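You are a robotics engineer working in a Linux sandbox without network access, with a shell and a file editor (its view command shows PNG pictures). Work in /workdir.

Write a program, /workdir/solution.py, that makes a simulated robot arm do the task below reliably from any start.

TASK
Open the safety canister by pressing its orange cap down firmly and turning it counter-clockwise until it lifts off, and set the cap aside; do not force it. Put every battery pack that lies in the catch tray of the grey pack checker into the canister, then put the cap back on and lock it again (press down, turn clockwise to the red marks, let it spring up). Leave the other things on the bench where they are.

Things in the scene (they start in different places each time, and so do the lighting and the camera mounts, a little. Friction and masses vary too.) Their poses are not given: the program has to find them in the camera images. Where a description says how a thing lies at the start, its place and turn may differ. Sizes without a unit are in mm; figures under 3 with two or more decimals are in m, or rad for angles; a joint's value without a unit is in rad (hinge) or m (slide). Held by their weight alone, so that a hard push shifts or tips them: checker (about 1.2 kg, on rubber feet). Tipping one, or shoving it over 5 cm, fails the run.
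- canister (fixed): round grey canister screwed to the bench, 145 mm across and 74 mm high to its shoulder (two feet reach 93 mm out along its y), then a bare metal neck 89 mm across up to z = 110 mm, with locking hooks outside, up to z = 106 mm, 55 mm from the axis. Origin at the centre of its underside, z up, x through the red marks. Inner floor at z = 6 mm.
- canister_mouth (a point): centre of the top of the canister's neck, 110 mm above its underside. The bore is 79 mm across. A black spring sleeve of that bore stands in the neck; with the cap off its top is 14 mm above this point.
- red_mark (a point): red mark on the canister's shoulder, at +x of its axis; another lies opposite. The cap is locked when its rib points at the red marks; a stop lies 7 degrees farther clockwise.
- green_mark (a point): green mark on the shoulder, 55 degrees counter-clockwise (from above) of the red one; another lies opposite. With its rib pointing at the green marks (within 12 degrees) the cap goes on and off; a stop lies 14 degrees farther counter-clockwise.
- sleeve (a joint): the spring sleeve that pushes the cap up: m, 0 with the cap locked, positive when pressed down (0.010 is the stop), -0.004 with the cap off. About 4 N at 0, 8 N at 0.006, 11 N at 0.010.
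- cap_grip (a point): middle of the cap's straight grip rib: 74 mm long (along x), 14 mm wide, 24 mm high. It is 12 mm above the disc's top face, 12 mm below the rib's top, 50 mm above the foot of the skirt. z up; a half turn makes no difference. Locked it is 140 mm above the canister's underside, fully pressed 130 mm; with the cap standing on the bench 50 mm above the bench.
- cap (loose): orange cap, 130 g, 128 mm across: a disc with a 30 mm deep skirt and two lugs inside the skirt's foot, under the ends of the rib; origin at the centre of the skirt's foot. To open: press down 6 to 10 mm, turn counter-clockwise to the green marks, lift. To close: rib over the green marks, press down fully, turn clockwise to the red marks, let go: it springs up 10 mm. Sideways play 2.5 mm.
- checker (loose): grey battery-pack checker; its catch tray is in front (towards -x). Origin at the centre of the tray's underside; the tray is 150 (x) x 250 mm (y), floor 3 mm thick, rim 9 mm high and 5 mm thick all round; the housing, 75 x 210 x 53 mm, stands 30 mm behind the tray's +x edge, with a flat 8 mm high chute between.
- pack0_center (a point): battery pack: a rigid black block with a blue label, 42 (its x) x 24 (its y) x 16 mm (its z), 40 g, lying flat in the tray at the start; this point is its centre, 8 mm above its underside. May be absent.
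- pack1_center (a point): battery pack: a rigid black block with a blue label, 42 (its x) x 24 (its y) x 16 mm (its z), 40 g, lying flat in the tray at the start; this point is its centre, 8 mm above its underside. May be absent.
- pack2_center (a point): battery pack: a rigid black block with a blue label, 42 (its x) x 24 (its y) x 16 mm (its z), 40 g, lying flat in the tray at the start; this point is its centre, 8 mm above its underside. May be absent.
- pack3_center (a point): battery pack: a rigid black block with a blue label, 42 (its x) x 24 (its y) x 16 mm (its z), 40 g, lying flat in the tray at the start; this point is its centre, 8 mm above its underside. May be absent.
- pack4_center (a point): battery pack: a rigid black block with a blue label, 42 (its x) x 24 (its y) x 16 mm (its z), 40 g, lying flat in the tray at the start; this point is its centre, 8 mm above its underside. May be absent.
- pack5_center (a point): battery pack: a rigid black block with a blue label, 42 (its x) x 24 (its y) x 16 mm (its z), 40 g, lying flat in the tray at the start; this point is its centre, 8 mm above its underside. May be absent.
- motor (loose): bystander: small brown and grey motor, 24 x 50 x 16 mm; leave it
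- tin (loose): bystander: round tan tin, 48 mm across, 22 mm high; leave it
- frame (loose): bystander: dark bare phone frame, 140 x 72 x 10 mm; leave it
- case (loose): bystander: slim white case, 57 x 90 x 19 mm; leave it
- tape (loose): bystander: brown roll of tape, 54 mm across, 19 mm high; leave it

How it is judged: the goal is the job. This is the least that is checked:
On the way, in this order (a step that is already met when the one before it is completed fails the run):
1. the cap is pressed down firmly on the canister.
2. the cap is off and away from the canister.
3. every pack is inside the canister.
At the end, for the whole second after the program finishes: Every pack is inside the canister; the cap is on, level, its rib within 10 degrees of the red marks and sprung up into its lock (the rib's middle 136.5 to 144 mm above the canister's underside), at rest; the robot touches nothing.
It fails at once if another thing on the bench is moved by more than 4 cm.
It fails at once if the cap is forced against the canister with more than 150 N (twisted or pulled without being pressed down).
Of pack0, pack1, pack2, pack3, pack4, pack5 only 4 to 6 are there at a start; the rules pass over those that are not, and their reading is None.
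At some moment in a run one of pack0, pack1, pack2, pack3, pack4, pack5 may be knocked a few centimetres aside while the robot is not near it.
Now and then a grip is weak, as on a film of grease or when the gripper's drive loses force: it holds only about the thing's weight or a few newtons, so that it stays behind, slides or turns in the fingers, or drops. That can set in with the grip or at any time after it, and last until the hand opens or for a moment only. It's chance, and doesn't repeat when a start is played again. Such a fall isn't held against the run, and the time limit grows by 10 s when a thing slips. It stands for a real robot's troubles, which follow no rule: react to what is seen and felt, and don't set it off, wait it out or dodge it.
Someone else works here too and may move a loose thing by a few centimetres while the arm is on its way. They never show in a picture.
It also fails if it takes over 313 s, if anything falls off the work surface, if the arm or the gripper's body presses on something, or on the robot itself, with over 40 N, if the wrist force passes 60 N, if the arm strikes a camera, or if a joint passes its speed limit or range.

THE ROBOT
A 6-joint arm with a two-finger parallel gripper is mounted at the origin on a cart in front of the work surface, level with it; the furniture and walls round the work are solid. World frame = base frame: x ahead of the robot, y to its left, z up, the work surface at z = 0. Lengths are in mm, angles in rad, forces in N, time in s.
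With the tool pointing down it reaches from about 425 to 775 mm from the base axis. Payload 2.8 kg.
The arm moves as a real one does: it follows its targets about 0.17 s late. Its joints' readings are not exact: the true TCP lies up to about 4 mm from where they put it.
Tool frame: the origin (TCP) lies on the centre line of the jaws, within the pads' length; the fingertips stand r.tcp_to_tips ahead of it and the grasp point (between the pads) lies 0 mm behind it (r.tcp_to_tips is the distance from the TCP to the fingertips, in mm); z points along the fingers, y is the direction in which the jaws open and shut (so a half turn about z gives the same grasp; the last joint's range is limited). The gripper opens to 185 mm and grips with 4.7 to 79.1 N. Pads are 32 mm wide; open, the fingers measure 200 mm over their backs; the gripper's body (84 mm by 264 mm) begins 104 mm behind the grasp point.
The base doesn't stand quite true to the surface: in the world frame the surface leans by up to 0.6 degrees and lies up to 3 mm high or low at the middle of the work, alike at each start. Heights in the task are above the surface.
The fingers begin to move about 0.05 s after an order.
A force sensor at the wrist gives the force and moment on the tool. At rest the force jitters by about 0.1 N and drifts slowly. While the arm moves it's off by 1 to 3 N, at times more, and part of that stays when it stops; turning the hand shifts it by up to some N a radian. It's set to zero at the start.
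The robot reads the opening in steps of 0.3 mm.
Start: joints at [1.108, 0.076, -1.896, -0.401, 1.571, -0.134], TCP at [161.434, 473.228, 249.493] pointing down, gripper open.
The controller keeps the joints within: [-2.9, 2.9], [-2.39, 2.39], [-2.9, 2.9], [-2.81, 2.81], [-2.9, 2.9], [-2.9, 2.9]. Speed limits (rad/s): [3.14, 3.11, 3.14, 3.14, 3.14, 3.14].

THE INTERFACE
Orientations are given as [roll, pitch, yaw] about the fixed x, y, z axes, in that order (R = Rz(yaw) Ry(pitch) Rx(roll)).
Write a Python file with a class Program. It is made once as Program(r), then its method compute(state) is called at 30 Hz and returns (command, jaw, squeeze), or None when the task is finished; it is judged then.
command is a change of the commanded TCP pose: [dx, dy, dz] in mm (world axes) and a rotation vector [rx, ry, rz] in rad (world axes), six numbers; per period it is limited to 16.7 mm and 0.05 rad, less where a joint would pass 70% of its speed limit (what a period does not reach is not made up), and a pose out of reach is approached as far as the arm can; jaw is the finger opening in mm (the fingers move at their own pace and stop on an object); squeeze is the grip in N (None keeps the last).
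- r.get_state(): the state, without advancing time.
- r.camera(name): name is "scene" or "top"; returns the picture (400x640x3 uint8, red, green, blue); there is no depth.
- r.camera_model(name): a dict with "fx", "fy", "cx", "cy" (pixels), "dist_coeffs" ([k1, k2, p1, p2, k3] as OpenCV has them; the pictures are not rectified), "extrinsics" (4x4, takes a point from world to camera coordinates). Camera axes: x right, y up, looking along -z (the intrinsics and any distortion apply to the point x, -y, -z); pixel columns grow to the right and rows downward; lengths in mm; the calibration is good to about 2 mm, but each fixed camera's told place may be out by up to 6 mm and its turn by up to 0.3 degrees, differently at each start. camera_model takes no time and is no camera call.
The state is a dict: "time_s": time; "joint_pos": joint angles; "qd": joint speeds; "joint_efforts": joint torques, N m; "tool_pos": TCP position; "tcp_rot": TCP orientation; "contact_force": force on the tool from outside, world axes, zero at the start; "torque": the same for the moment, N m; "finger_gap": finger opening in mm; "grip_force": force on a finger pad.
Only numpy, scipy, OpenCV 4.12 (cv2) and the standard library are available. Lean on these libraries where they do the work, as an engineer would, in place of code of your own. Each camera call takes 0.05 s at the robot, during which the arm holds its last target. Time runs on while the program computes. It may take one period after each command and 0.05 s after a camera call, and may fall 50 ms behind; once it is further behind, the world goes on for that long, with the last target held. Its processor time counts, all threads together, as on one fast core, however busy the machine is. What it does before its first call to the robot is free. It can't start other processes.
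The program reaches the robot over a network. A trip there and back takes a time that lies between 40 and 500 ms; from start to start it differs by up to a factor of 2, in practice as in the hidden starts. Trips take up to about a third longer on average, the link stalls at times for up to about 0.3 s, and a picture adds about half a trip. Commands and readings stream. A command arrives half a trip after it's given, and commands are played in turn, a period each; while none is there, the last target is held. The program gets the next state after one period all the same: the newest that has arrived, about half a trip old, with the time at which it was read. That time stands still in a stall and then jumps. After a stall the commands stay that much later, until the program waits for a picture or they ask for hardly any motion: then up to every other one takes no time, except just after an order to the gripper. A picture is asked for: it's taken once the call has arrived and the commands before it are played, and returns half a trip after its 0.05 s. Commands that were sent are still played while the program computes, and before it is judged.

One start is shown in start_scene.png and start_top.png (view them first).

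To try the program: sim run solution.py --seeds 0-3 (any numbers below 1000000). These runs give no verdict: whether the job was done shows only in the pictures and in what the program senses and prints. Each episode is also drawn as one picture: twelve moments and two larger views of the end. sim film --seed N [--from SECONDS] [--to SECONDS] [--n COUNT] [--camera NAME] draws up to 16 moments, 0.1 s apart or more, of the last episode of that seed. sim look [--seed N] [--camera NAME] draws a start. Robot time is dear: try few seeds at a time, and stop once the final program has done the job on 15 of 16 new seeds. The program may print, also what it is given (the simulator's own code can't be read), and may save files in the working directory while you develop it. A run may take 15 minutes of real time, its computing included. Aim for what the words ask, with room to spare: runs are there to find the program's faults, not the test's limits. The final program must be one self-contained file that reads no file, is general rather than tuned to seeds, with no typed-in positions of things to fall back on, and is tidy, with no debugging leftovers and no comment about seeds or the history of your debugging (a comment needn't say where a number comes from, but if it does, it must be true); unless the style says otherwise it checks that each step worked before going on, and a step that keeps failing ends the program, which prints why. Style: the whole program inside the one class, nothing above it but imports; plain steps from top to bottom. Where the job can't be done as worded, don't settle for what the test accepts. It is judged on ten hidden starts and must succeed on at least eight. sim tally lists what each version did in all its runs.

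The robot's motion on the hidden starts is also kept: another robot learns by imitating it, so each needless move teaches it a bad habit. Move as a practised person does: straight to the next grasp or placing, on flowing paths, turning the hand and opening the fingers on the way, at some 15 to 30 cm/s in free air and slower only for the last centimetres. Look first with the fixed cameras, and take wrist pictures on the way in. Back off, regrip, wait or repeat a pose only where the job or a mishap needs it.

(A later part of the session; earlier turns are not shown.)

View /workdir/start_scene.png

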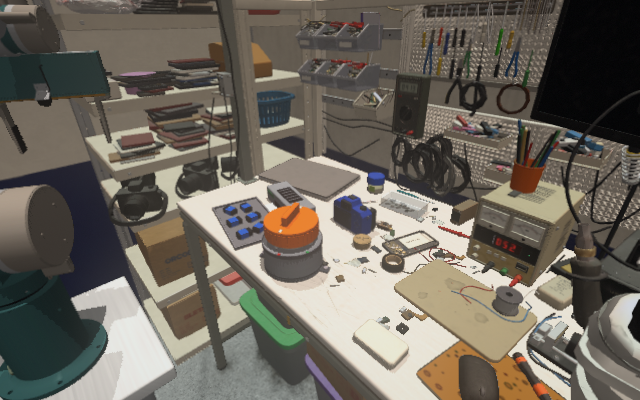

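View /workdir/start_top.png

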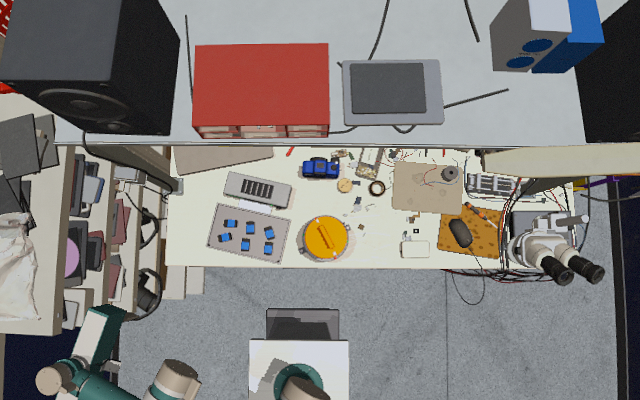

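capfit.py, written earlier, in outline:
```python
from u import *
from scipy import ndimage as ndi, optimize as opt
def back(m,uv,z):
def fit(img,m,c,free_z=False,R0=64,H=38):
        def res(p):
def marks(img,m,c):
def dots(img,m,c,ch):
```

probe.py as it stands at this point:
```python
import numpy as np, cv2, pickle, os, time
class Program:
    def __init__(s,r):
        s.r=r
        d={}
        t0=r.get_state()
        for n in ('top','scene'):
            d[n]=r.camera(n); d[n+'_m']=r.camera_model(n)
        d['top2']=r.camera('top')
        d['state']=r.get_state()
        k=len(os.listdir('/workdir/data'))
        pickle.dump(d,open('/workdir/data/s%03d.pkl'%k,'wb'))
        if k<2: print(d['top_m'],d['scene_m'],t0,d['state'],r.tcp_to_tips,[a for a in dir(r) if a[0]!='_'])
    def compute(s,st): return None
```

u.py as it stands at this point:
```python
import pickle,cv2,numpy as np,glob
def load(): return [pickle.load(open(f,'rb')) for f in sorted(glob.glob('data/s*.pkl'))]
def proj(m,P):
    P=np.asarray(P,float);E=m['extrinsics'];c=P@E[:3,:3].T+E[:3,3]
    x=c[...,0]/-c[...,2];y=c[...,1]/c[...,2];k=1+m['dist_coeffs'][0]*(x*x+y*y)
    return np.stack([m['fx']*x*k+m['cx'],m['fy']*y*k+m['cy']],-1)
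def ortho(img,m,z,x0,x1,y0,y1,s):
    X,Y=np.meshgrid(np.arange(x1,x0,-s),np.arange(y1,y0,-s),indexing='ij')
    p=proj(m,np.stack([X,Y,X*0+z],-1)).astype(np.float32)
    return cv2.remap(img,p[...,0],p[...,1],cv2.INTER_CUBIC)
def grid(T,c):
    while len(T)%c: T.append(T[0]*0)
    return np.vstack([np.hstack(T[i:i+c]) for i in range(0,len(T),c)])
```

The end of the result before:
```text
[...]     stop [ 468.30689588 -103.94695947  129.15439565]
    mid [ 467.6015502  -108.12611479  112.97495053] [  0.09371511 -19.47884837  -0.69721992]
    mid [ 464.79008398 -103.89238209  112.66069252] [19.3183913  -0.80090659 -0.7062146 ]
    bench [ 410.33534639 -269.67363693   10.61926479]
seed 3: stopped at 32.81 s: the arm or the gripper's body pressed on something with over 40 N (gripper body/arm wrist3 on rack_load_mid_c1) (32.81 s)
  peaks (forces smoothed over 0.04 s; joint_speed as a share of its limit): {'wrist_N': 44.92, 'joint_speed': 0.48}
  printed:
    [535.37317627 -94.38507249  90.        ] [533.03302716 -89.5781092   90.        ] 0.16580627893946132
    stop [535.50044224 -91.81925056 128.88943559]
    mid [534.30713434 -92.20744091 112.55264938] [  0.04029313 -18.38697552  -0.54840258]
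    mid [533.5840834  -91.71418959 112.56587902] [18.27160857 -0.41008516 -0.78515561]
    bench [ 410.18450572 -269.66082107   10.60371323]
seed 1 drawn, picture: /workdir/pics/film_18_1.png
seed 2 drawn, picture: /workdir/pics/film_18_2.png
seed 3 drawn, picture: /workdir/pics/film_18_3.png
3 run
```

```bash
cd /workdir; sim film --seed 3 --from 32.2 --to 32.8 --n 4 --camera top; sim film --seed 3 --from 32.2 --to 32.8 --n 4 --camera scene; cat > tri.py <<'E'
from capfit import *
D=load();d=D[0]
a=cv2.resize(d['top'][120:360,0:240,::-1],None,fx=4,fy=4,interpolation=cv2.INTER_CUBIC);b=cv2.resize(d['scene'][0:240,80:320,::-1],None,fx=4,fy=4,interpolation=cv2.INTER_CUBIC)
for im,n,o in((a,'top',(0,120)),(b,'scene',(80,0))):
  for x,y in((630,430),(400,500)):
    q=((proj(d[n+'_m'],[[x,y,z] for z in range(0,501,100)])-o+.5)*4).astype(int)
    for p in q: cv2.circle(im,tuple(p.tolist()),3,(0,0,255),-1)
cv2.imwrite('t.png',np.hstack([a,b]))
E
python3 tri.py
```

View /workdir/t.png

View /workdir/pics/film_18_3.png

```text
picture: /workdir/pics/part_0_3.png
picture: /workdir/pics/part_1_3.png
```

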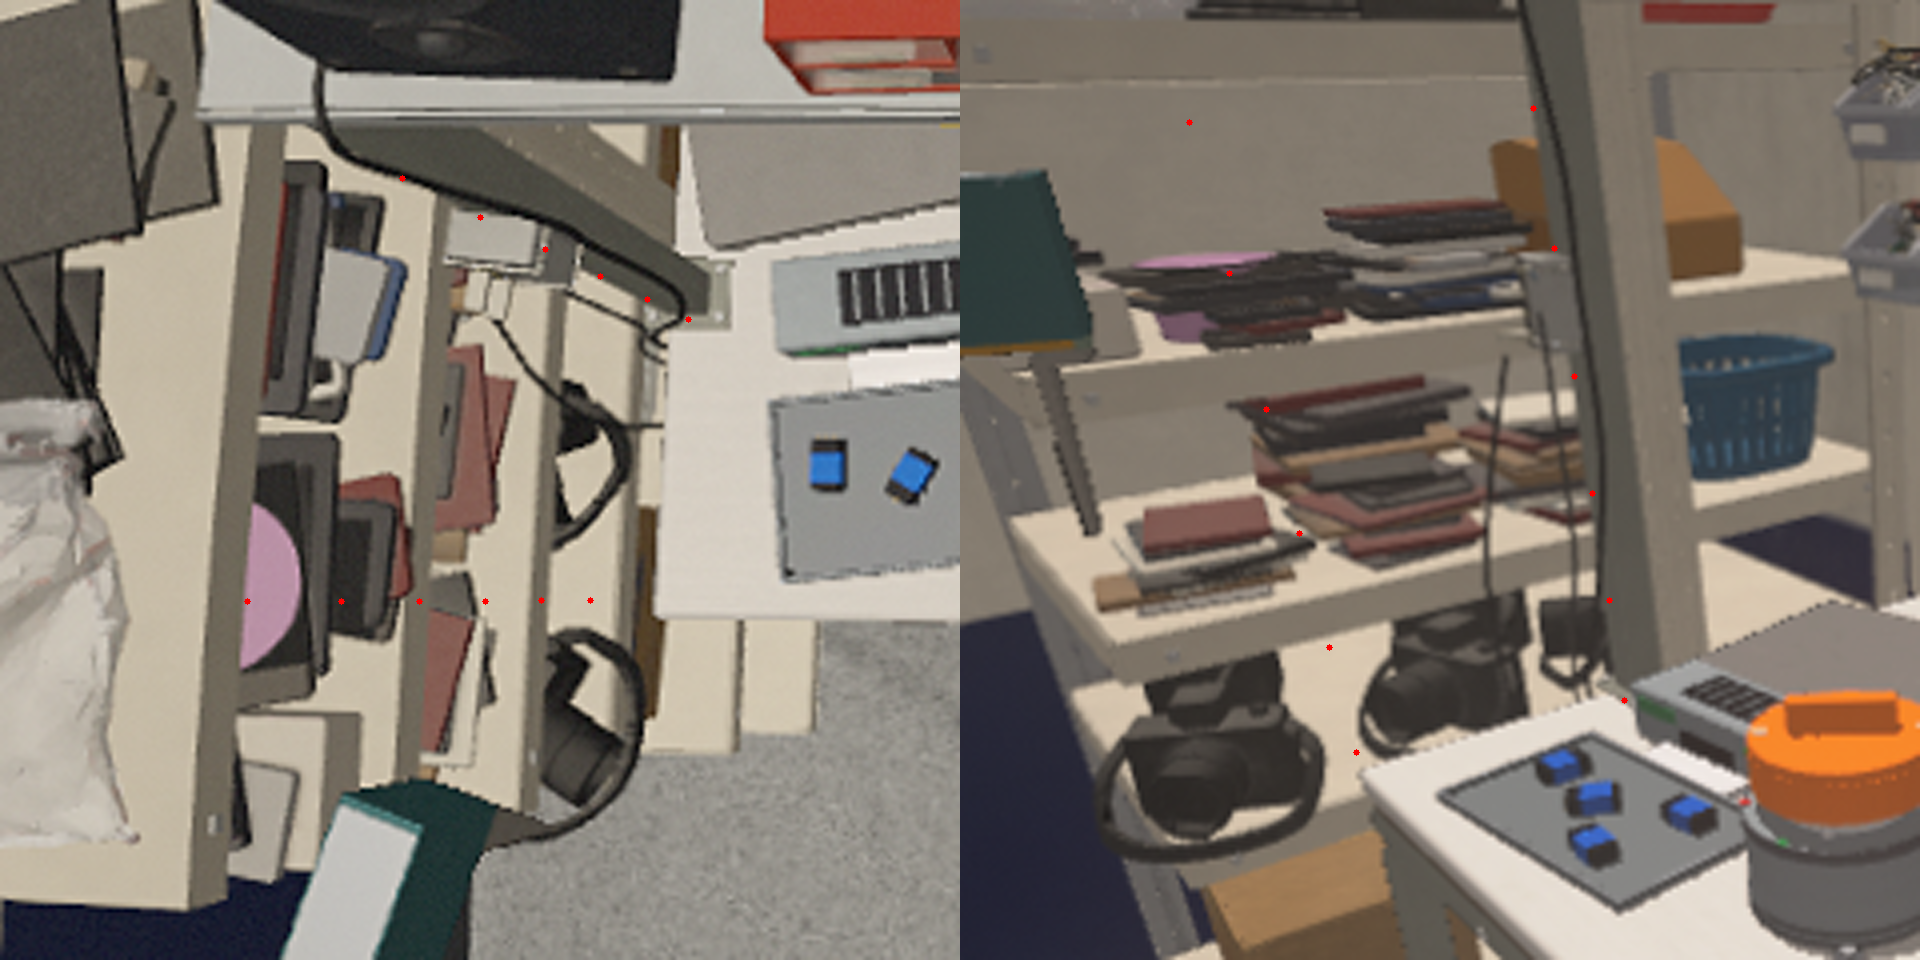

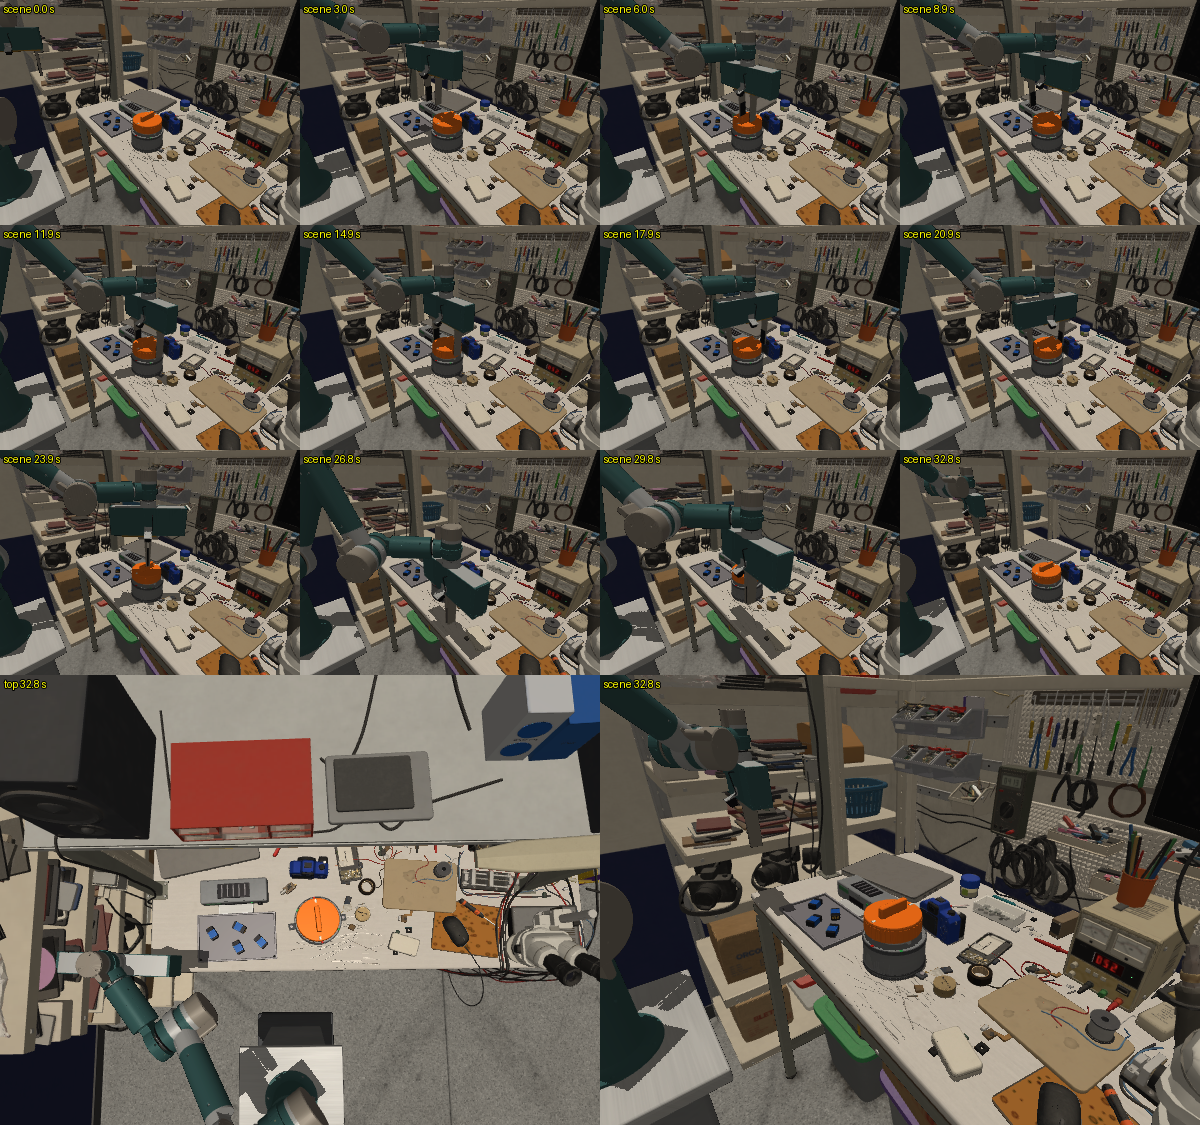

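```bash
cd /workdir; sim run probe.py --seeds 14-39 | tail -1; cat > solution.py <<'E'
import cv2
import numpy as np
from scipy import ndimage, optimize
from scipy.spatial.transform import Rotation


class Program:
    """Opens the canister, fills it with the packs from the tray and locks it again.

    The job is a generator (see job) that yields one target pose per control period.
    A pose is [x, y, z, yaw, tilt about x, tilt about y] of the hand pointing down.
    Heights named below are above the bench, in mm.
    """

    PERIOD = 1 / 30
    FAST = 280.0                # mm/s in free air
    ACCEL = 900.0               # mm/s^2
    TURN_ARM = 220.0            # mm of path that count as much as a radian of turn

    CAP_RADIUS = 62.6           # of the orange outline as the cameras see it
    DISC_TOP = 38.0             # above the foot of the skirt
    LOCKED_FOOT = 90.0          # foot of the skirt with the cap locked
    OPEN_FOOT = 94.0            # ... resting unlocked on the sleeve
    PRESSED_FOOT = 80.0         # ... pressed to the stop
    UNLOCK_TURN = np.radians(55)
    RIB_WIDTH = 14.0
    SLEEVE_TOP = 124.0
    INNER_FLOOR = 6.0
    PACK_SHAPES = ((42.0, 24.0, 16.0), (42.0, 16.0, 24.0), (24.0, 16.0, 42.0))  # flat, on a side, on end
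    HAND_PLATE = (23.5, 127.0, 222.0)  # white top of the gripper: half width, half length, height over the TCP

    class Failure(Exception):
        """A step that cannot be completed."""

    def __init__(self, r):
        self.r = r
        self.models = {name: r.camera_model(name) for name in ("top", "scene")}
        self.shift = {name: np.zeros(3) for name in self.models}  # camera's world minus the robot's

#JOB
    # ------------------------------------------------------------------ cameras

    def project(self, name, points):
        """Pixels of points given in the robot's coordinates."""
        m = self.models[name]
        e = np.asarray(m["extrinsics"])
        c = (np.asarray(points, float) + self.shift[name]) @ e[:3, :3].T + e[:3, 3]
        x, y = -c[..., 0] / c[..., 2], c[..., 1] / c[..., 2]
        k1, k2, p1, p2, k3 = m["dist_coeffs"]
        rr = x * x + y * y
        k = 1 + rr * (k1 + rr * (k2 + rr * k3))
        u = x * k + 2 * p1 * x * y + p2 * (rr + 2 * x * x)
        v = y * k + 2 * p2 * x * y + p1 * (rr + 2 * y * y)
        return np.stack([m["fx"] * u + m["cx"], m["fy"] * v + m["cy"]], -1)

    def eye(self, name):
        return np.linalg.inv(self.models[name]["extrinsics"])[:3, 3] - self.shift[name]

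    def sample(self, name, picture, points):
        """The picture's values at a two-dimensional array of points."""
        uv = self.project(name, points).astype(np.float32)
        return cv2.remap(picture.astype(np.float32), uv, None, cv2.INTER_LINEAR, borderMode=cv2.BORDER_REPLICATE)

    def plan_view(self, name, picture, z):
        """The picture redrawn on the map of the bench, true for things at height z."""
        return self.sample(name, picture, np.dstack([self.MAP, np.full(self.MAP.shape[:2], float(z))]))

    CELL = 2.5
    MAP = np.stack(np.meshgrid(np.arange(330, 780, CELL), np.arange(-450, 450, CELL), indexing="ij"), -1)

    @staticmethod
    def axes(yaw):
        """Rows: the directions along and across a heading."""
        return np.array([[np.cos(yaw), np.sin(yaw)], [-np.sin(yaw), np.cos(yaw)]])

    @staticmethod
    def half_turn(angle):
        """The angle brought into -90..90 degrees."""
        return (angle + np.pi / 2) % np.pi - np.pi / 2

    def box_distance(self, points, centre, yaw, half):
        """Signed distance in the plane from points to a rectangle."""
        d = np.abs((points - centre) @ self.axes(yaw).T) - half
        return np.linalg.norm(np.maximum(d, 0), axis=-1) + np.minimum(d.max(-1), 0)

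    @staticmethod
    def orange(rgb):
        r, g, b = np.moveaxis(rgb.astype(np.float32), -1, 0)
        return (r - b > 0.5 * r) & (r > 70) & (g > 0.3 * r) & (g < 0.97 * r)

    @staticmethod
    def blue(rgb):
        """Where the colour is that of a pack's label."""
        r, g, b = np.moveaxis(rgb.astype(np.float32), -1, 0)
        return (b - r > 0.35 * b + 5) & (g - r > 0.25 * (b - r)) & (g < 0.85 * b)

    # ---- the cap

    def spot_cap(self, name, picture, foot, near=None):
        """Rough centre of the cap: the largest orange patch."""
        mask = self.orange(self.plan_view(name, picture, foot + 0.6 * self.DISC_TOP))
        score = ndimage.uniform_filter(ndimage.uniform_filter(mask.astype(np.float32), 30), 30)
        if near is not None:
            score *= np.linalg.norm(self.MAP - near[:2], axis=-1) < 90
        return np.r_[self.MAP[np.unravel_index(score.argmax(), score.shape)], foot]

    def fit_cap(self, pictures, guess, free=False):
        """Fits the cap's outline to the orange edges in the pictures.

        Returns [x, y, z of the skirt's foot, tilt about x, tilt about y] and the share of the
        outline that lies on an edge. Height and tilt are those of the guess unless free is set.
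        """
        a = np.linspace(0, 2 * np.pi, 90, endpoint=False)
        ring = self.CAP_RADIUS * np.c_[np.cos(a), np.sin(a), 0 * a]
        rims = np.vstack([ring, ring + [0, 0, self.DISC_TOP]])
        warmth = {name: p[..., 0].astype(np.float32) - p[..., 2] for name, p in pictures.items()}
        cap = np.r_[guess, 0, 0][:5].astype(float)
        unknowns = 5 if free else 2

        def pixels(name, points, c):
            return self.project(name, Rotation.from_rotvec([c[3], c[4], 0]).apply(points) + c[:3])

        def errors(values):
            c = np.r_[values, cap[unknowns:]]
            return np.concatenate([((pixels(name, p, c) - e) * n).sum(1) for name, p, e, n in edges])

        for reach in (12, 8, 5, 3, 2.5):
            edges, total = [], 0
            steps = np.arange(-reach, reach + 0.1, 0.25)
            for name in pictures:
                uv = pixels(name, rims, cap)
                hull = cv2.convexHull(uv.astype(np.float32), returnPoints=False)[:, 0]
                uv = uv[hull]
                normal = (np.roll(uv, -1, 0) - np.roll(uv, 1, 0))[:, ::-1] * [1, -1]
                normal *= np.sign(((uv - uv.mean(0)) * normal).sum(1, keepdims=True))
                normal /= np.linalg.norm(normal, axis=1, keepdims=True)
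                rays = (uv[:, None] + steps[:, None] * normal[:, None]).astype(np.float32)
                v = cv2.remap(warmth[name], rays, None, cv2.INTER_LINEAR)
                inside, outside = v[:, :3].mean(1, keepdims=True), v[:, -3:].mean(1, keepdims=True)
                good = ((inside - outside > 55) & (outside < 70))[:, 0]
                filled = np.clip((v - outside) / np.maximum(np.minimum(inside - outside, 250 if reach < 4 else 80), 1), 0, 1)
                edge = uv + (steps[0] + 0.25 * (filled.sum(1, keepdims=True) - 0.5)) * normal
                edges.append((name, rims[hull][good], edge[good], normal[good]))
                total += len(hull)
            if sum(len(e[1]) for e in edges) < 15:
                return cap, 0.0
            edges = [e for e in edges if len(e[1])]
            fit = optimize.least_squares(errors, cap[:unknowns], loss="cauchy", f_scale=reach / 6,
                                         x_scale=[1, 1, 1, 0.02, 0.02][:unknowns], xtol=1e-4, ftol=1e-3)
            cap[:unknowns] = fit.x
        return cap, np.sum(np.abs(fit.fun) < 0.7) / total

    def rib_heading(self, name, picture, cap):
        """Heading of the rib, from the white marks on the disc beyond its ends, and their contrast."""
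        a = np.radians(np.arange(0, 180, 0.5))
        radii = np.r_[np.arange(48, 57, 2.0), -np.arange(48, 57, 2.0)]
        points = np.dstack([np.outer(np.cos(a), radii), np.outer(np.sin(a), radii), np.full((360, 10), self.DISC_TOP)])
        rgb = self.sample(name, picture, points @ Rotation.from_rotvec([cap[3], cap[4], 0]).as_matrix().T + cap[:3])
        pale = ndimage.gaussian_filter1d((rgb[..., 2] / (rgb[..., 0] + 1)).clip(0, 1).mean(1), 4, mode="wrap")
        return a[pale.argmax()], pale.max() - np.median(pale)

    def red_heading(self, picture, centre, rib):
        """Heading of the red marks, which lie near the ends of the locked cap's rib; the green ones help."""
        a = rib + np.radians(np.arange(-12, 12.1, 0.5))
        radii = np.r_[np.arange(66, 73, 2.0), -np.arange(66, 73, 2.0)]

        def shoulder(angles):
            flat = np.dstack([np.outer(np.cos(angles), radii), np.outer(np.sin(angles), radii)]) + centre[:2]
            return np.moveaxis(self.sample("top", picture, np.dstack([flat, np.full(flat.shape[:2], 74.0)])), -1, 0)

        r, g, b = shoulder(a)
        score = (r - 2 * g + b).clip(0).mean(1)
        r, g, b = shoulder(a + self.UNLOCK_TURN)
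        score += (g - np.maximum(r, b)).clip(0).mean(1)
        return a[ndimage.gaussian_filter1d(score, 3).argmax()]

    # ---- the hand

    def hand_offset(self, picture, state):
        """Where the top camera sees the gripper's white top, relative to where the joints put it."""
        half_width, half_length, height = self.HAND_PLATE
        turn = Rotation.from_euler("xyz", state["tcp_rot"]).as_matrix()
        along = np.r_[-np.arange(60, 108, 1.5), np.arange(60, 108, 1.5)]
        steps = np.arange(-16, 22, 0.5)

        def edge(axis, side, stations, half):
            points = np.zeros((len(stations), len(steps), 3))
            points[..., axis] = side * (half + steps)
            points[..., 1 - axis] = stations[:, None]
            points[..., 2] = -height
            v = self.sample("top", picture[..., 0], points @ turn.T + state["tool_pos"])
            white = v[:, :1]
            dark = v < 0.85 * white
            first = dark.argmax(1)
            found = []
            for row, i in zip(v[dark.any(1)], first[dark.any(1)]):
                part = row[max(i - 8, 0):i + 8]
                low = part.argmin()
                if low > 0 and part[0] > 110 and part[0] - part[low] > 25:
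                    found.append(steps[max(i - 8, 0)] + 0.5 * (np.sum((part[:low] - part[low]) / (part[0] - part[low])) - 0.5))
            if len(found) < 10:
                return np.nan
            found = np.array(found)
            return side * found[np.abs(found - np.median(found)) < 2].mean()

        sides = [edge(0, s, along, half_width) for s in (1, -1)]
        across = np.mean(sides) + np.arange(-16, 16.1, 1.0)
        ends = [edge(1, s, across, half_length) for s in (1, -1)] if np.isfinite(across[0]) else [np.nan] * 2
        self.dbg = sides, ends
        if not (abs(sides[0] - sides[1]) < 4 and abs(ends[0] - ends[1]) < 7):
            return None
        return np.r_[(turn @ [np.mean(sides), np.mean(ends), 0])[:2], 0]

    # ---- the tray, the packs and the free bench

    def find_outline(self, view, half, allowed, yaws):
        """Centre and heading of the rectangle of the given half size whose outline shows best."""
        grey = np.log(view.mean(-1) + 10)
        gx, gy = ndimage.sobel(grey, 0), ndimage.sobel(grey, 1)
        ends = np.linspace(-0.9, 0.9, 15)
        cells = np.argwhere(allowed)

        def best(cells, yaws, blur):
            result = (-1.0, None, None)
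            for yaw in yaws:
                score = 0
                for normal, tangent, reach, length in zip(self.axes(yaw), self.axes(yaw)[::-1], half, half[::-1]):
                    contrast = np.abs(gx * normal[0] + gy * normal[1]) - np.abs(gx * tangent[0] + gy * tangent[1])
                    contrast = cv2.GaussianBlur(contrast.clip(0, 0.35).astype(np.float32), (0, 0), blur)
                    for side in (1, -1):
                        line = (side * reach * normal + np.outer(ends * length, tangent)) / self.CELL
                        at = (cells[:, None] + line)[..., ::-1].astype(np.float32)
                        score = score + np.sqrt(cv2.remap(contrast, at, None, cv2.INTER_LINEAR).mean(1))
                if score.max() > result[0]:
                    result = (score.max(), cells[score.argmax()], yaw)
            return result

        _, cell, yaw = best(cells[(cells % 2 == 0).all(1)], yaws, 1.5)
        fine = cell + np.mgrid[-2:2.1:0.5, -2:2.1:0.5].reshape(2, -1).T
        _, cell, yaw = best(fine, yaw + np.radians(np.arange(-3, 3.1, 1)), 0.8)
        return self.MAP[0, 0] + cell * self.CELL, yaw

    def label_centres(self, picture):
        """Blue patches of a label's size in the top picture."""
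        mask = self.blue(self.plan_view("top", picture, 18)).astype(np.uint8)
        _, _, stats, centres = cv2.connectedComponentsWithStats(mask, connectivity=4)
        area = stats[:, cv2.CC_STAT_AREA] * self.CELL ** 2
        return self.MAP[0, 0] + centres[(area > 60) & (area < 1600), ::-1] * self.CELL

    def find_tray(self, picture, labels):
        """Centre and heading of the tray that holds the labels."""
        allowed = np.linalg.norm(self.MAP - np.median(labels, axis=0), axis=-1) < 100
        return self.find_outline(self.plan_view("top", picture, 7), np.array([74.0, 124.0]), allowed,
                                 np.radians(np.arange(-40, 41, 4)))

    def fit_pack(self, picture, label, others, ground):
        """Fits a block to the dark patch round a label; None if no pack of any lie explains it."""
        offsets = np.mgrid[-34:34.1:2, -34:34.1:2].transpose(1, 2, 0)
        points = label + offsets
        rgb = self.sample("top", picture, np.dstack([points, np.full(points.shape[:2], ground + 8.0)]))
        red = rgb[..., 0]
        own = np.linalg.norm(offsets, axis=-1)
        weight = own < 34
        for other in others:
            weight &= own < np.linalg.norm(points - other, axis=-1)
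        black = np.median(red[own < 9])
        floor = np.percentile(red[weight & (own > 24)], 60)
        dark = np.clip((black + 0.6 * (floor - black) - red) / max(0.4 * (floor - black), 8), 0, 1)[weight]
        points = points[weight]
        eye = self.eye("top")
        lean = (label - eye[:2]) / (eye[2] - ground)  # sideways creep of the picture per mm of height

        def errors(p, shape):
            half = np.array(shape[:2]) / 2 + np.abs(self.axes(p[2]) @ lean) * shape[2] / 2 - 0.4
            return np.clip(0.5 - self.box_distance(points, p[:2], p[2], half) / 3, 0, 1) - dark

        middle = (dark @ points) / max(dark.sum(), 1)
        fits = []
        for shape in self.PACK_SHAPES:
            start = min(([*middle, yaw] for yaw in np.radians(np.arange(0, 180, 15))),
                        key=lambda p: np.sum(errors(np.array(p), shape) ** 2))
            fits.append((optimize.least_squares(errors, start, args=(shape,), x_scale=[1, 1, 0.05], ftol=1e-3), shape))
        fit, shape = min(fits, key=lambda f: f[0].cost)
        self.dbg = [round(f[0].cost) for f in fits]
        if fit.cost > 45:
            return None
        return {"xy": fit.x[:2] - lean * (shape[2] / 2 - 8), "yaw": fit.x[2], "shape": shape,
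                "ground": ground, "label": label}

    def free_spot(self, picture, canister, tray):
        """A place for the cap: clear bench within reach, away from the canister but not far."""
        view = self.plan_view("top", picture, 3)
        bright = view.mean(-1)
        plain = np.median(view[bright > np.percentile(bright, 70)], axis=0)
        ratio = view / plain
        shade = ratio.mean(-1)
        tint = np.ptp(ratio, axis=-1) / (shade + 0.05)
        _, parts, stats, _ = cv2.connectedComponentsWithStats(((shade > 0.88) & (tint < 0.12)).astype(np.uint8))
        big = 1 + np.flatnonzero(stats[1:, cv2.CC_STAT_AREA] > 0.25 * stats[1:, cv2.CC_STAT_AREA].max())
        bench = np.zeros(shade.shape, np.uint8)
        cv2.fillConvexPoly(bench, cv2.convexHull(cv2.findNonZero(np.isin(parts, big).astype(np.uint8))), 1)

        # Things are dark or coloured patches larger than the flat scraps that litter the bench.
        marked = (shade < 0.5) | (tint > 0.17)
        reach = np.linalg.norm(self.MAP - canister[:2], axis=-1)
        eye = self.eye("top")
        hidden = np.linalg.norm(self.MAP - (canister[:2] + 0.1 * (canister[:2] - eye[:2])), axis=-1) < 74
        marked &= ~hidden & (reach > 76)
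        blobs = ndimage.binary_fill_holes(ndimage.binary_closing(marked, iterations=1))
        _, parts, stats, _ = cv2.connectedComponentsWithStats(blobs.astype(np.uint8))
        things = blobs & (stats[parts, cv2.CC_STAT_AREA] * self.CELL ** 2 > 600)

        # The white case shows only by its outline.
        level = ndimage.minimum_filter(shade, 13) > 0.8
        case = self.find_outline(self.plan_view("top", picture, 12), np.array([28.5, 45.0]), level & (bench > 0),
                                 np.radians(np.arange(0, 180, 8)))
        self.dbg = case, things, bench
        centre, yaw = tray
        room = np.minimum.reduce([
            ndimage.distance_transform_edt(~things) * self.CELL,
            ndimage.distance_transform_edt(bench) * self.CELL + 18,
            self.box_distance(self.MAP, *case, [28.5, 45]),
            self.box_distance(self.MAP, centre + 52.5 * self.axes(yaw)[0], yaw, [127.5, 125]) - 5,
            reach - 86,
        ]) - 64
        litter = ndimage.uniform_filter((marked & ~things).astype(float), 45)
        radius = np.linalg.norm(self.MAP, axis=-1)
        score = np.minimum(room, 22) - 0.03 * reach - 150 * litter - 1000 * ((radius < 440) | (radius > 740))
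        best = np.unravel_index(score.argmax(), score.shape)
        return self.MAP[best].copy(), room[best]
E
cat > off.py <<'E'
from u import *
import time
from solution import Program
np.set_printoptions(precision=1,suppress=True,linewidth=200)
class R:
    tcp_to_tips=11.
    def __init__(s,d):s.d=d
    def camera_model(s,n):return s.d[n+'_m']
    def get_state(s):return s.d['state']
if __name__=='__main__':
  T=[];A=[]
  for k,d in enumerate(load()):
    p=Program(R(d));im=d['top'];t=[time.time()]
    c,q=p.fit_cap({'top':im},p.spot_cap('top',im,90));rib,con=p.rib_heading('top',im,c);red=p.red_heading(im,c,rib)
    c2,q2=p.fit_cap({'scene':d['scene']},c[:3]);t.append(time.time())
    L=p.label_centres(im);tr=p.find_tray(im,L);t.append(time.time())
    P=[];cs=[]
    for i,l in enumerate(L):
        P.append(p.fit_pack(im,l,np.delete(L,i,0),3));cs.append(p.dbg)
    t.append(time.time());sp,room=p.free_spot(im,c,tr);t.append(time.time())
    print(k,c[:2],np.array([q,q2,con,np.degrees(red-rib)]),len(L),cs,'room %.0f'%room,(np.diff(t)*1000).round())
    o=ortho(im,d['top_m'],8,350,780,-450,450,1.)[...,::-1].copy()
    px=lambda a:np.round(np.stack([450-a[...,1],780-a[...,0]],-1)*4).astype(np.int32)
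    def box(c,y,h,col):cv2.polylines(o,[px(c+(np.array([[1,1],[1,-1],[-1,-1],[-1,1]])*h)@p.axes(y))],True,col,1,cv2.LINE_AA,2)
    case,things,bench=p.dbg
    for a in px(p.MAP[things & ~cv2.erode(things.astype(np.uint8),None).astype(bool)])//4:cv2.circle(o,tuple(a.tolist()),1,(255,0,255))
    box(*tr,[75,125],(0,0,255));box(*case,[28.5,45],(0,0,255))
    for a in P:
        if a:box(a['xy'],a['yaw'],np.array(a['shape'][:2])/2,(0,255,0));A.append([*a['xy'],np.degrees(p.half_turn(a['yaw']-tr[1])),*(p.axes(tr[1])@(a['xy']-tr[0])),np.linalg.norm(a['xy']-c[:2]),np.degrees(tr[1])])
    cv2.circle(o,tuple((px(sp)//4).tolist()),64,(0,160,0),2);cv2.putText(o,str(k),(5,420),0,1,(0,0,255),2);T.append(cv2.resize(o,None,fx=.72,fy=.72,interpolation=cv2.INTER_AREA))
  cv2.imwrite('t.png',grid(T[:21],3));cv2.imwrite('s.png',grid(T[21:42],3));A=np.array(A);print(A.min(0),A.max(0))
E
OMP_NUM_THREADS=1 python3 off.py
```

View /workdir/t.png

View /workdir/s.png

```text
26 run
0 [580.4   6.6] [ 0.9  0.7  0.6 -1. ] 8 [[4, 29, 55], [6, 34, 58], [5, 31, 53], [3, 24, 49], [28, 60, 81], [173, 205, 233], [45, 74, 99], [57, 66, 93]] room 22 [ 57.  86. 115. 198.]
1 [ 498.6 -161.2] [0.9 1.  0.7 0.5] 6 [[8, 29, 38], [3, 31, 60], [2, 23, 52], [3, 26, 46], [84, 117, 140], [156, 187, 215]] room 22 [ 28.  74.  76. 203.]
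2 [ 471.  -105.5] [1.  1.  0.6 1. ] 9 [[34, 65, 89], [22, 57, 82], [9, 35, 66], [29, 61, 84], [25, 58, 82], [9, 25, 43], [35, 54, 74], [173, 206, 233], [75, 84, 113]] room 22 [ 30.  87. 136. 187.]
3 [535.4 -94.4] [1.  0.9 0.6 0.5] 10 [[5, 31, 54], [2, 36, 64], [4, 30, 48], [2, 32, 54], [21, 48, 67], [12, 24, 46], [22, 55, 73], [34, 63, 80], [28, 51, 72], [56, 59, 94]] room 19 [ 25.  69. 122. 190.]
4 [ 502.3 -190.1] [1.  0.9 0.8 1. ] 6 [[3, 30, 53], [3, 29, 51], [4, 23, 41], [4, 27, 51], [13, 38, 62], [88, 85, 111]] room 22 [ 37.  99. 113. 239.]
5 [ 546.5 -134.1] [1.  0.9 0.7 1.5] 6 [[4, 24, 41], [3, 27, 48], [3, 29, 54], [4, 24, 42], [5, 29, 49], [3, 27, 46]] room 14 [ 40. 107. 114. 259.]
6 [548.  -97.2] [1.  0.9 0.5 0.5] 6 [[4, 30, 59], [2, 23, 53], [4, 16, 41], [5, 36, 49], [2, 26, 54], [4, 18, 35]] room 24 [ 41. 109. 122. 324.]
7 [469.7 -53.7] [0.9 0.9 0.7 0.5] 7 [[4, 33, 60], [4, 30, 54], [2, 22, 49], [2, 26, 57], [4, 22, 42], [6, 34, 50], [90, 121, 146]] room 22 [ 41. 110. 130. 319.]
8 [ 519.6 -158.1] [1.  1.  0.6 0.5] 9 [[6, 35, 59], [3, 25, 48], [4, 29, 57], [3, 32, 61], [3, 30, 57], [2, 23, 45], [93, 74, 86], [33, 68, 90], [168, 200, 227]] room 23 [ 43. 126. 191. 306.]
9 [ 506.6 -217.7] [0.9 1.  0.7 0.5] 11 [[3, 30, 58], [3, 31, 54], [2, 29, 47], [3, 22, 44], [3, 28, 51], [3, 31, 55], [2, 3, 18], [140, 172, 198], [14, 22, 15], [57, 87, 116], [75, 94, 123]] room 21 [ 49. 120. 262. 278.]
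10 [549.9 -67.5] [ 1.   0.9  0.5 -1. ] 4 [[4, 28, 53], [3, 23, 42], [5, 27, 43], [4, 15, 42]] room 17 [ 40. 111.  82. 209.]
11 [450.5 -91.5] [1.  0.9 0.6 1.5] 10 [[4, 30, 57], [5, 34, 55], [5, 29, 43], [4, 31, 54], [4, 31, 53], [7, 17, 35], [38, 70, 97], [84, 77, 79], [24, 40, 58], [82, 107, 125]] room 24 [ 27.  83. 183. 233.]
12 [465.5 -50.4] [0.9 0.9 0.7 1. ] 6 [[4, 22, 40], [3, 32, 60], [3, 23, 46], [3, 32, 50], [3, 26, 57], [86, 117, 141]] room 22 [ 43.  95.  81. 236.]
13 [488.3 -69.4] [1.  0.9 0.5 1.5] 5 [[4, 22, 42], [2, 27, 52], [2, 27, 55], [3, 24, 48], [3, 26, 49]] room 22 [ 52. 107. 100. 306.]
14 [547.  -42.8] [ 1.   0.9  0.6 -1.5] 10 [[4, 19, 43], [4, 25, 47], [3, 25, 50], [5, 18, 38], [4, 23, 43], [2, 26, 50], [90, 92, 105], [14, 36, 60], [57, 86, 116], [45, 73, 102]] room 22 [ 56.  78. 150. 249.]
15 [500.3 -78.9] [ 1.   0.9  0.5 -0.5] 6 [[3, 32, 61], [4, 27, 51], [5, 33, 62], [6, 36, 64], [4, 32, 60], [4, 26, 47]] room 22 [ 44. 104. 108. 276.]
16 [473.3 -65. ] [1.  0.9 0.4 0.5] 4 [[3, 23, 46], [5, 15, 35], [3, 31, 50], [2, 29, 47]] room 24 [ 51. 132.  90. 312.]
17 [550.7 -69.1] [ 1.   0.9  0.7 -1.5] 6 [[2, 23, 54], [4, 25, 43], [7, 17, 35], [3, 25, 45], [4, 26, 43], [5, 26, 33]] room 23 [ 41. 104.  91. 245.]
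18 [529.7 -34.5] [1.  0.9 0.7 1. ] 5 [[5, 30, 51], [5, 32, 60], [3, 25, 54], [3, 33, 54], [131, 164, 192]] room 22 [ 40. 101.  79. 260.]
19 [496.5 -77. ] [1.  0.9 0.5 0.5] 4 [[3, 22, 46], [2, 24, 52], [3, 18, 46], [2, 23, 50]] room 19 [ 47. 122.  70. 261.]
20 [500.3 -16.7] [ 1.   0.9  0.6 -0.5] 10 [[12, 42, 68], [17, 45, 72], [6, 34, 40], [7, 35, 50], [15, 31, 55], [79, 94, 119], [3, 23, 51], [2, 13, 5], [1, 8, 6], [23, 17, 25]] room 22 [ 45. 114. 159. 147.]
21 [533.3 -15.9] [0.9 0.7 0.5 1.5] 5 [[3, 22, 47], [4, 33, 40], [3, 31, 53], [3, 24, 48], [3, 17, 41]] room 23 [ 26.  68.  55. 161.]
22 [517.3 -51.8] [ 1.   0.9  0.7 -1.5] 10 [[4, 36, 64], [7, 36, 66], [2, 30, 47], [3, 35, 63], [6, 35, 57], [6, 33, 49], [64, 97, 126], [18, 42, 65], [169, 203, 232], [47, 41, 56]] room 23 [ 22.  66. 129. 181.]
23 [ 512.1 -178.2] [ 1.   0.9  0.6 -1. ] 8 [[2, 27, 50], [4, 31, 43], [3, 33, 54], [3, 32, 53], [51, 64, 94], [171, 204, 231], [11, 5, 5], [60, 58, 80]] room 20 [ 27.  78. 138. 180.]
Traceback (most recent call last):
  File "/workdir/off.py", line 19, in <module>
    P.append(p.fit_pack(im,l,np.delete(L,i,0),3));cs.append(p.dbg)
             ~~~~~~~~~~^^^^^^^^^^^^^^^^^^^^^^^^^
  File "/workdir/solution.py", line 267, in fit_pack
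    floor = np.percentile(red[weight & (own > 24)], 60)
IndexError: index -1 is out of bounds for axis 0 with size 0
```

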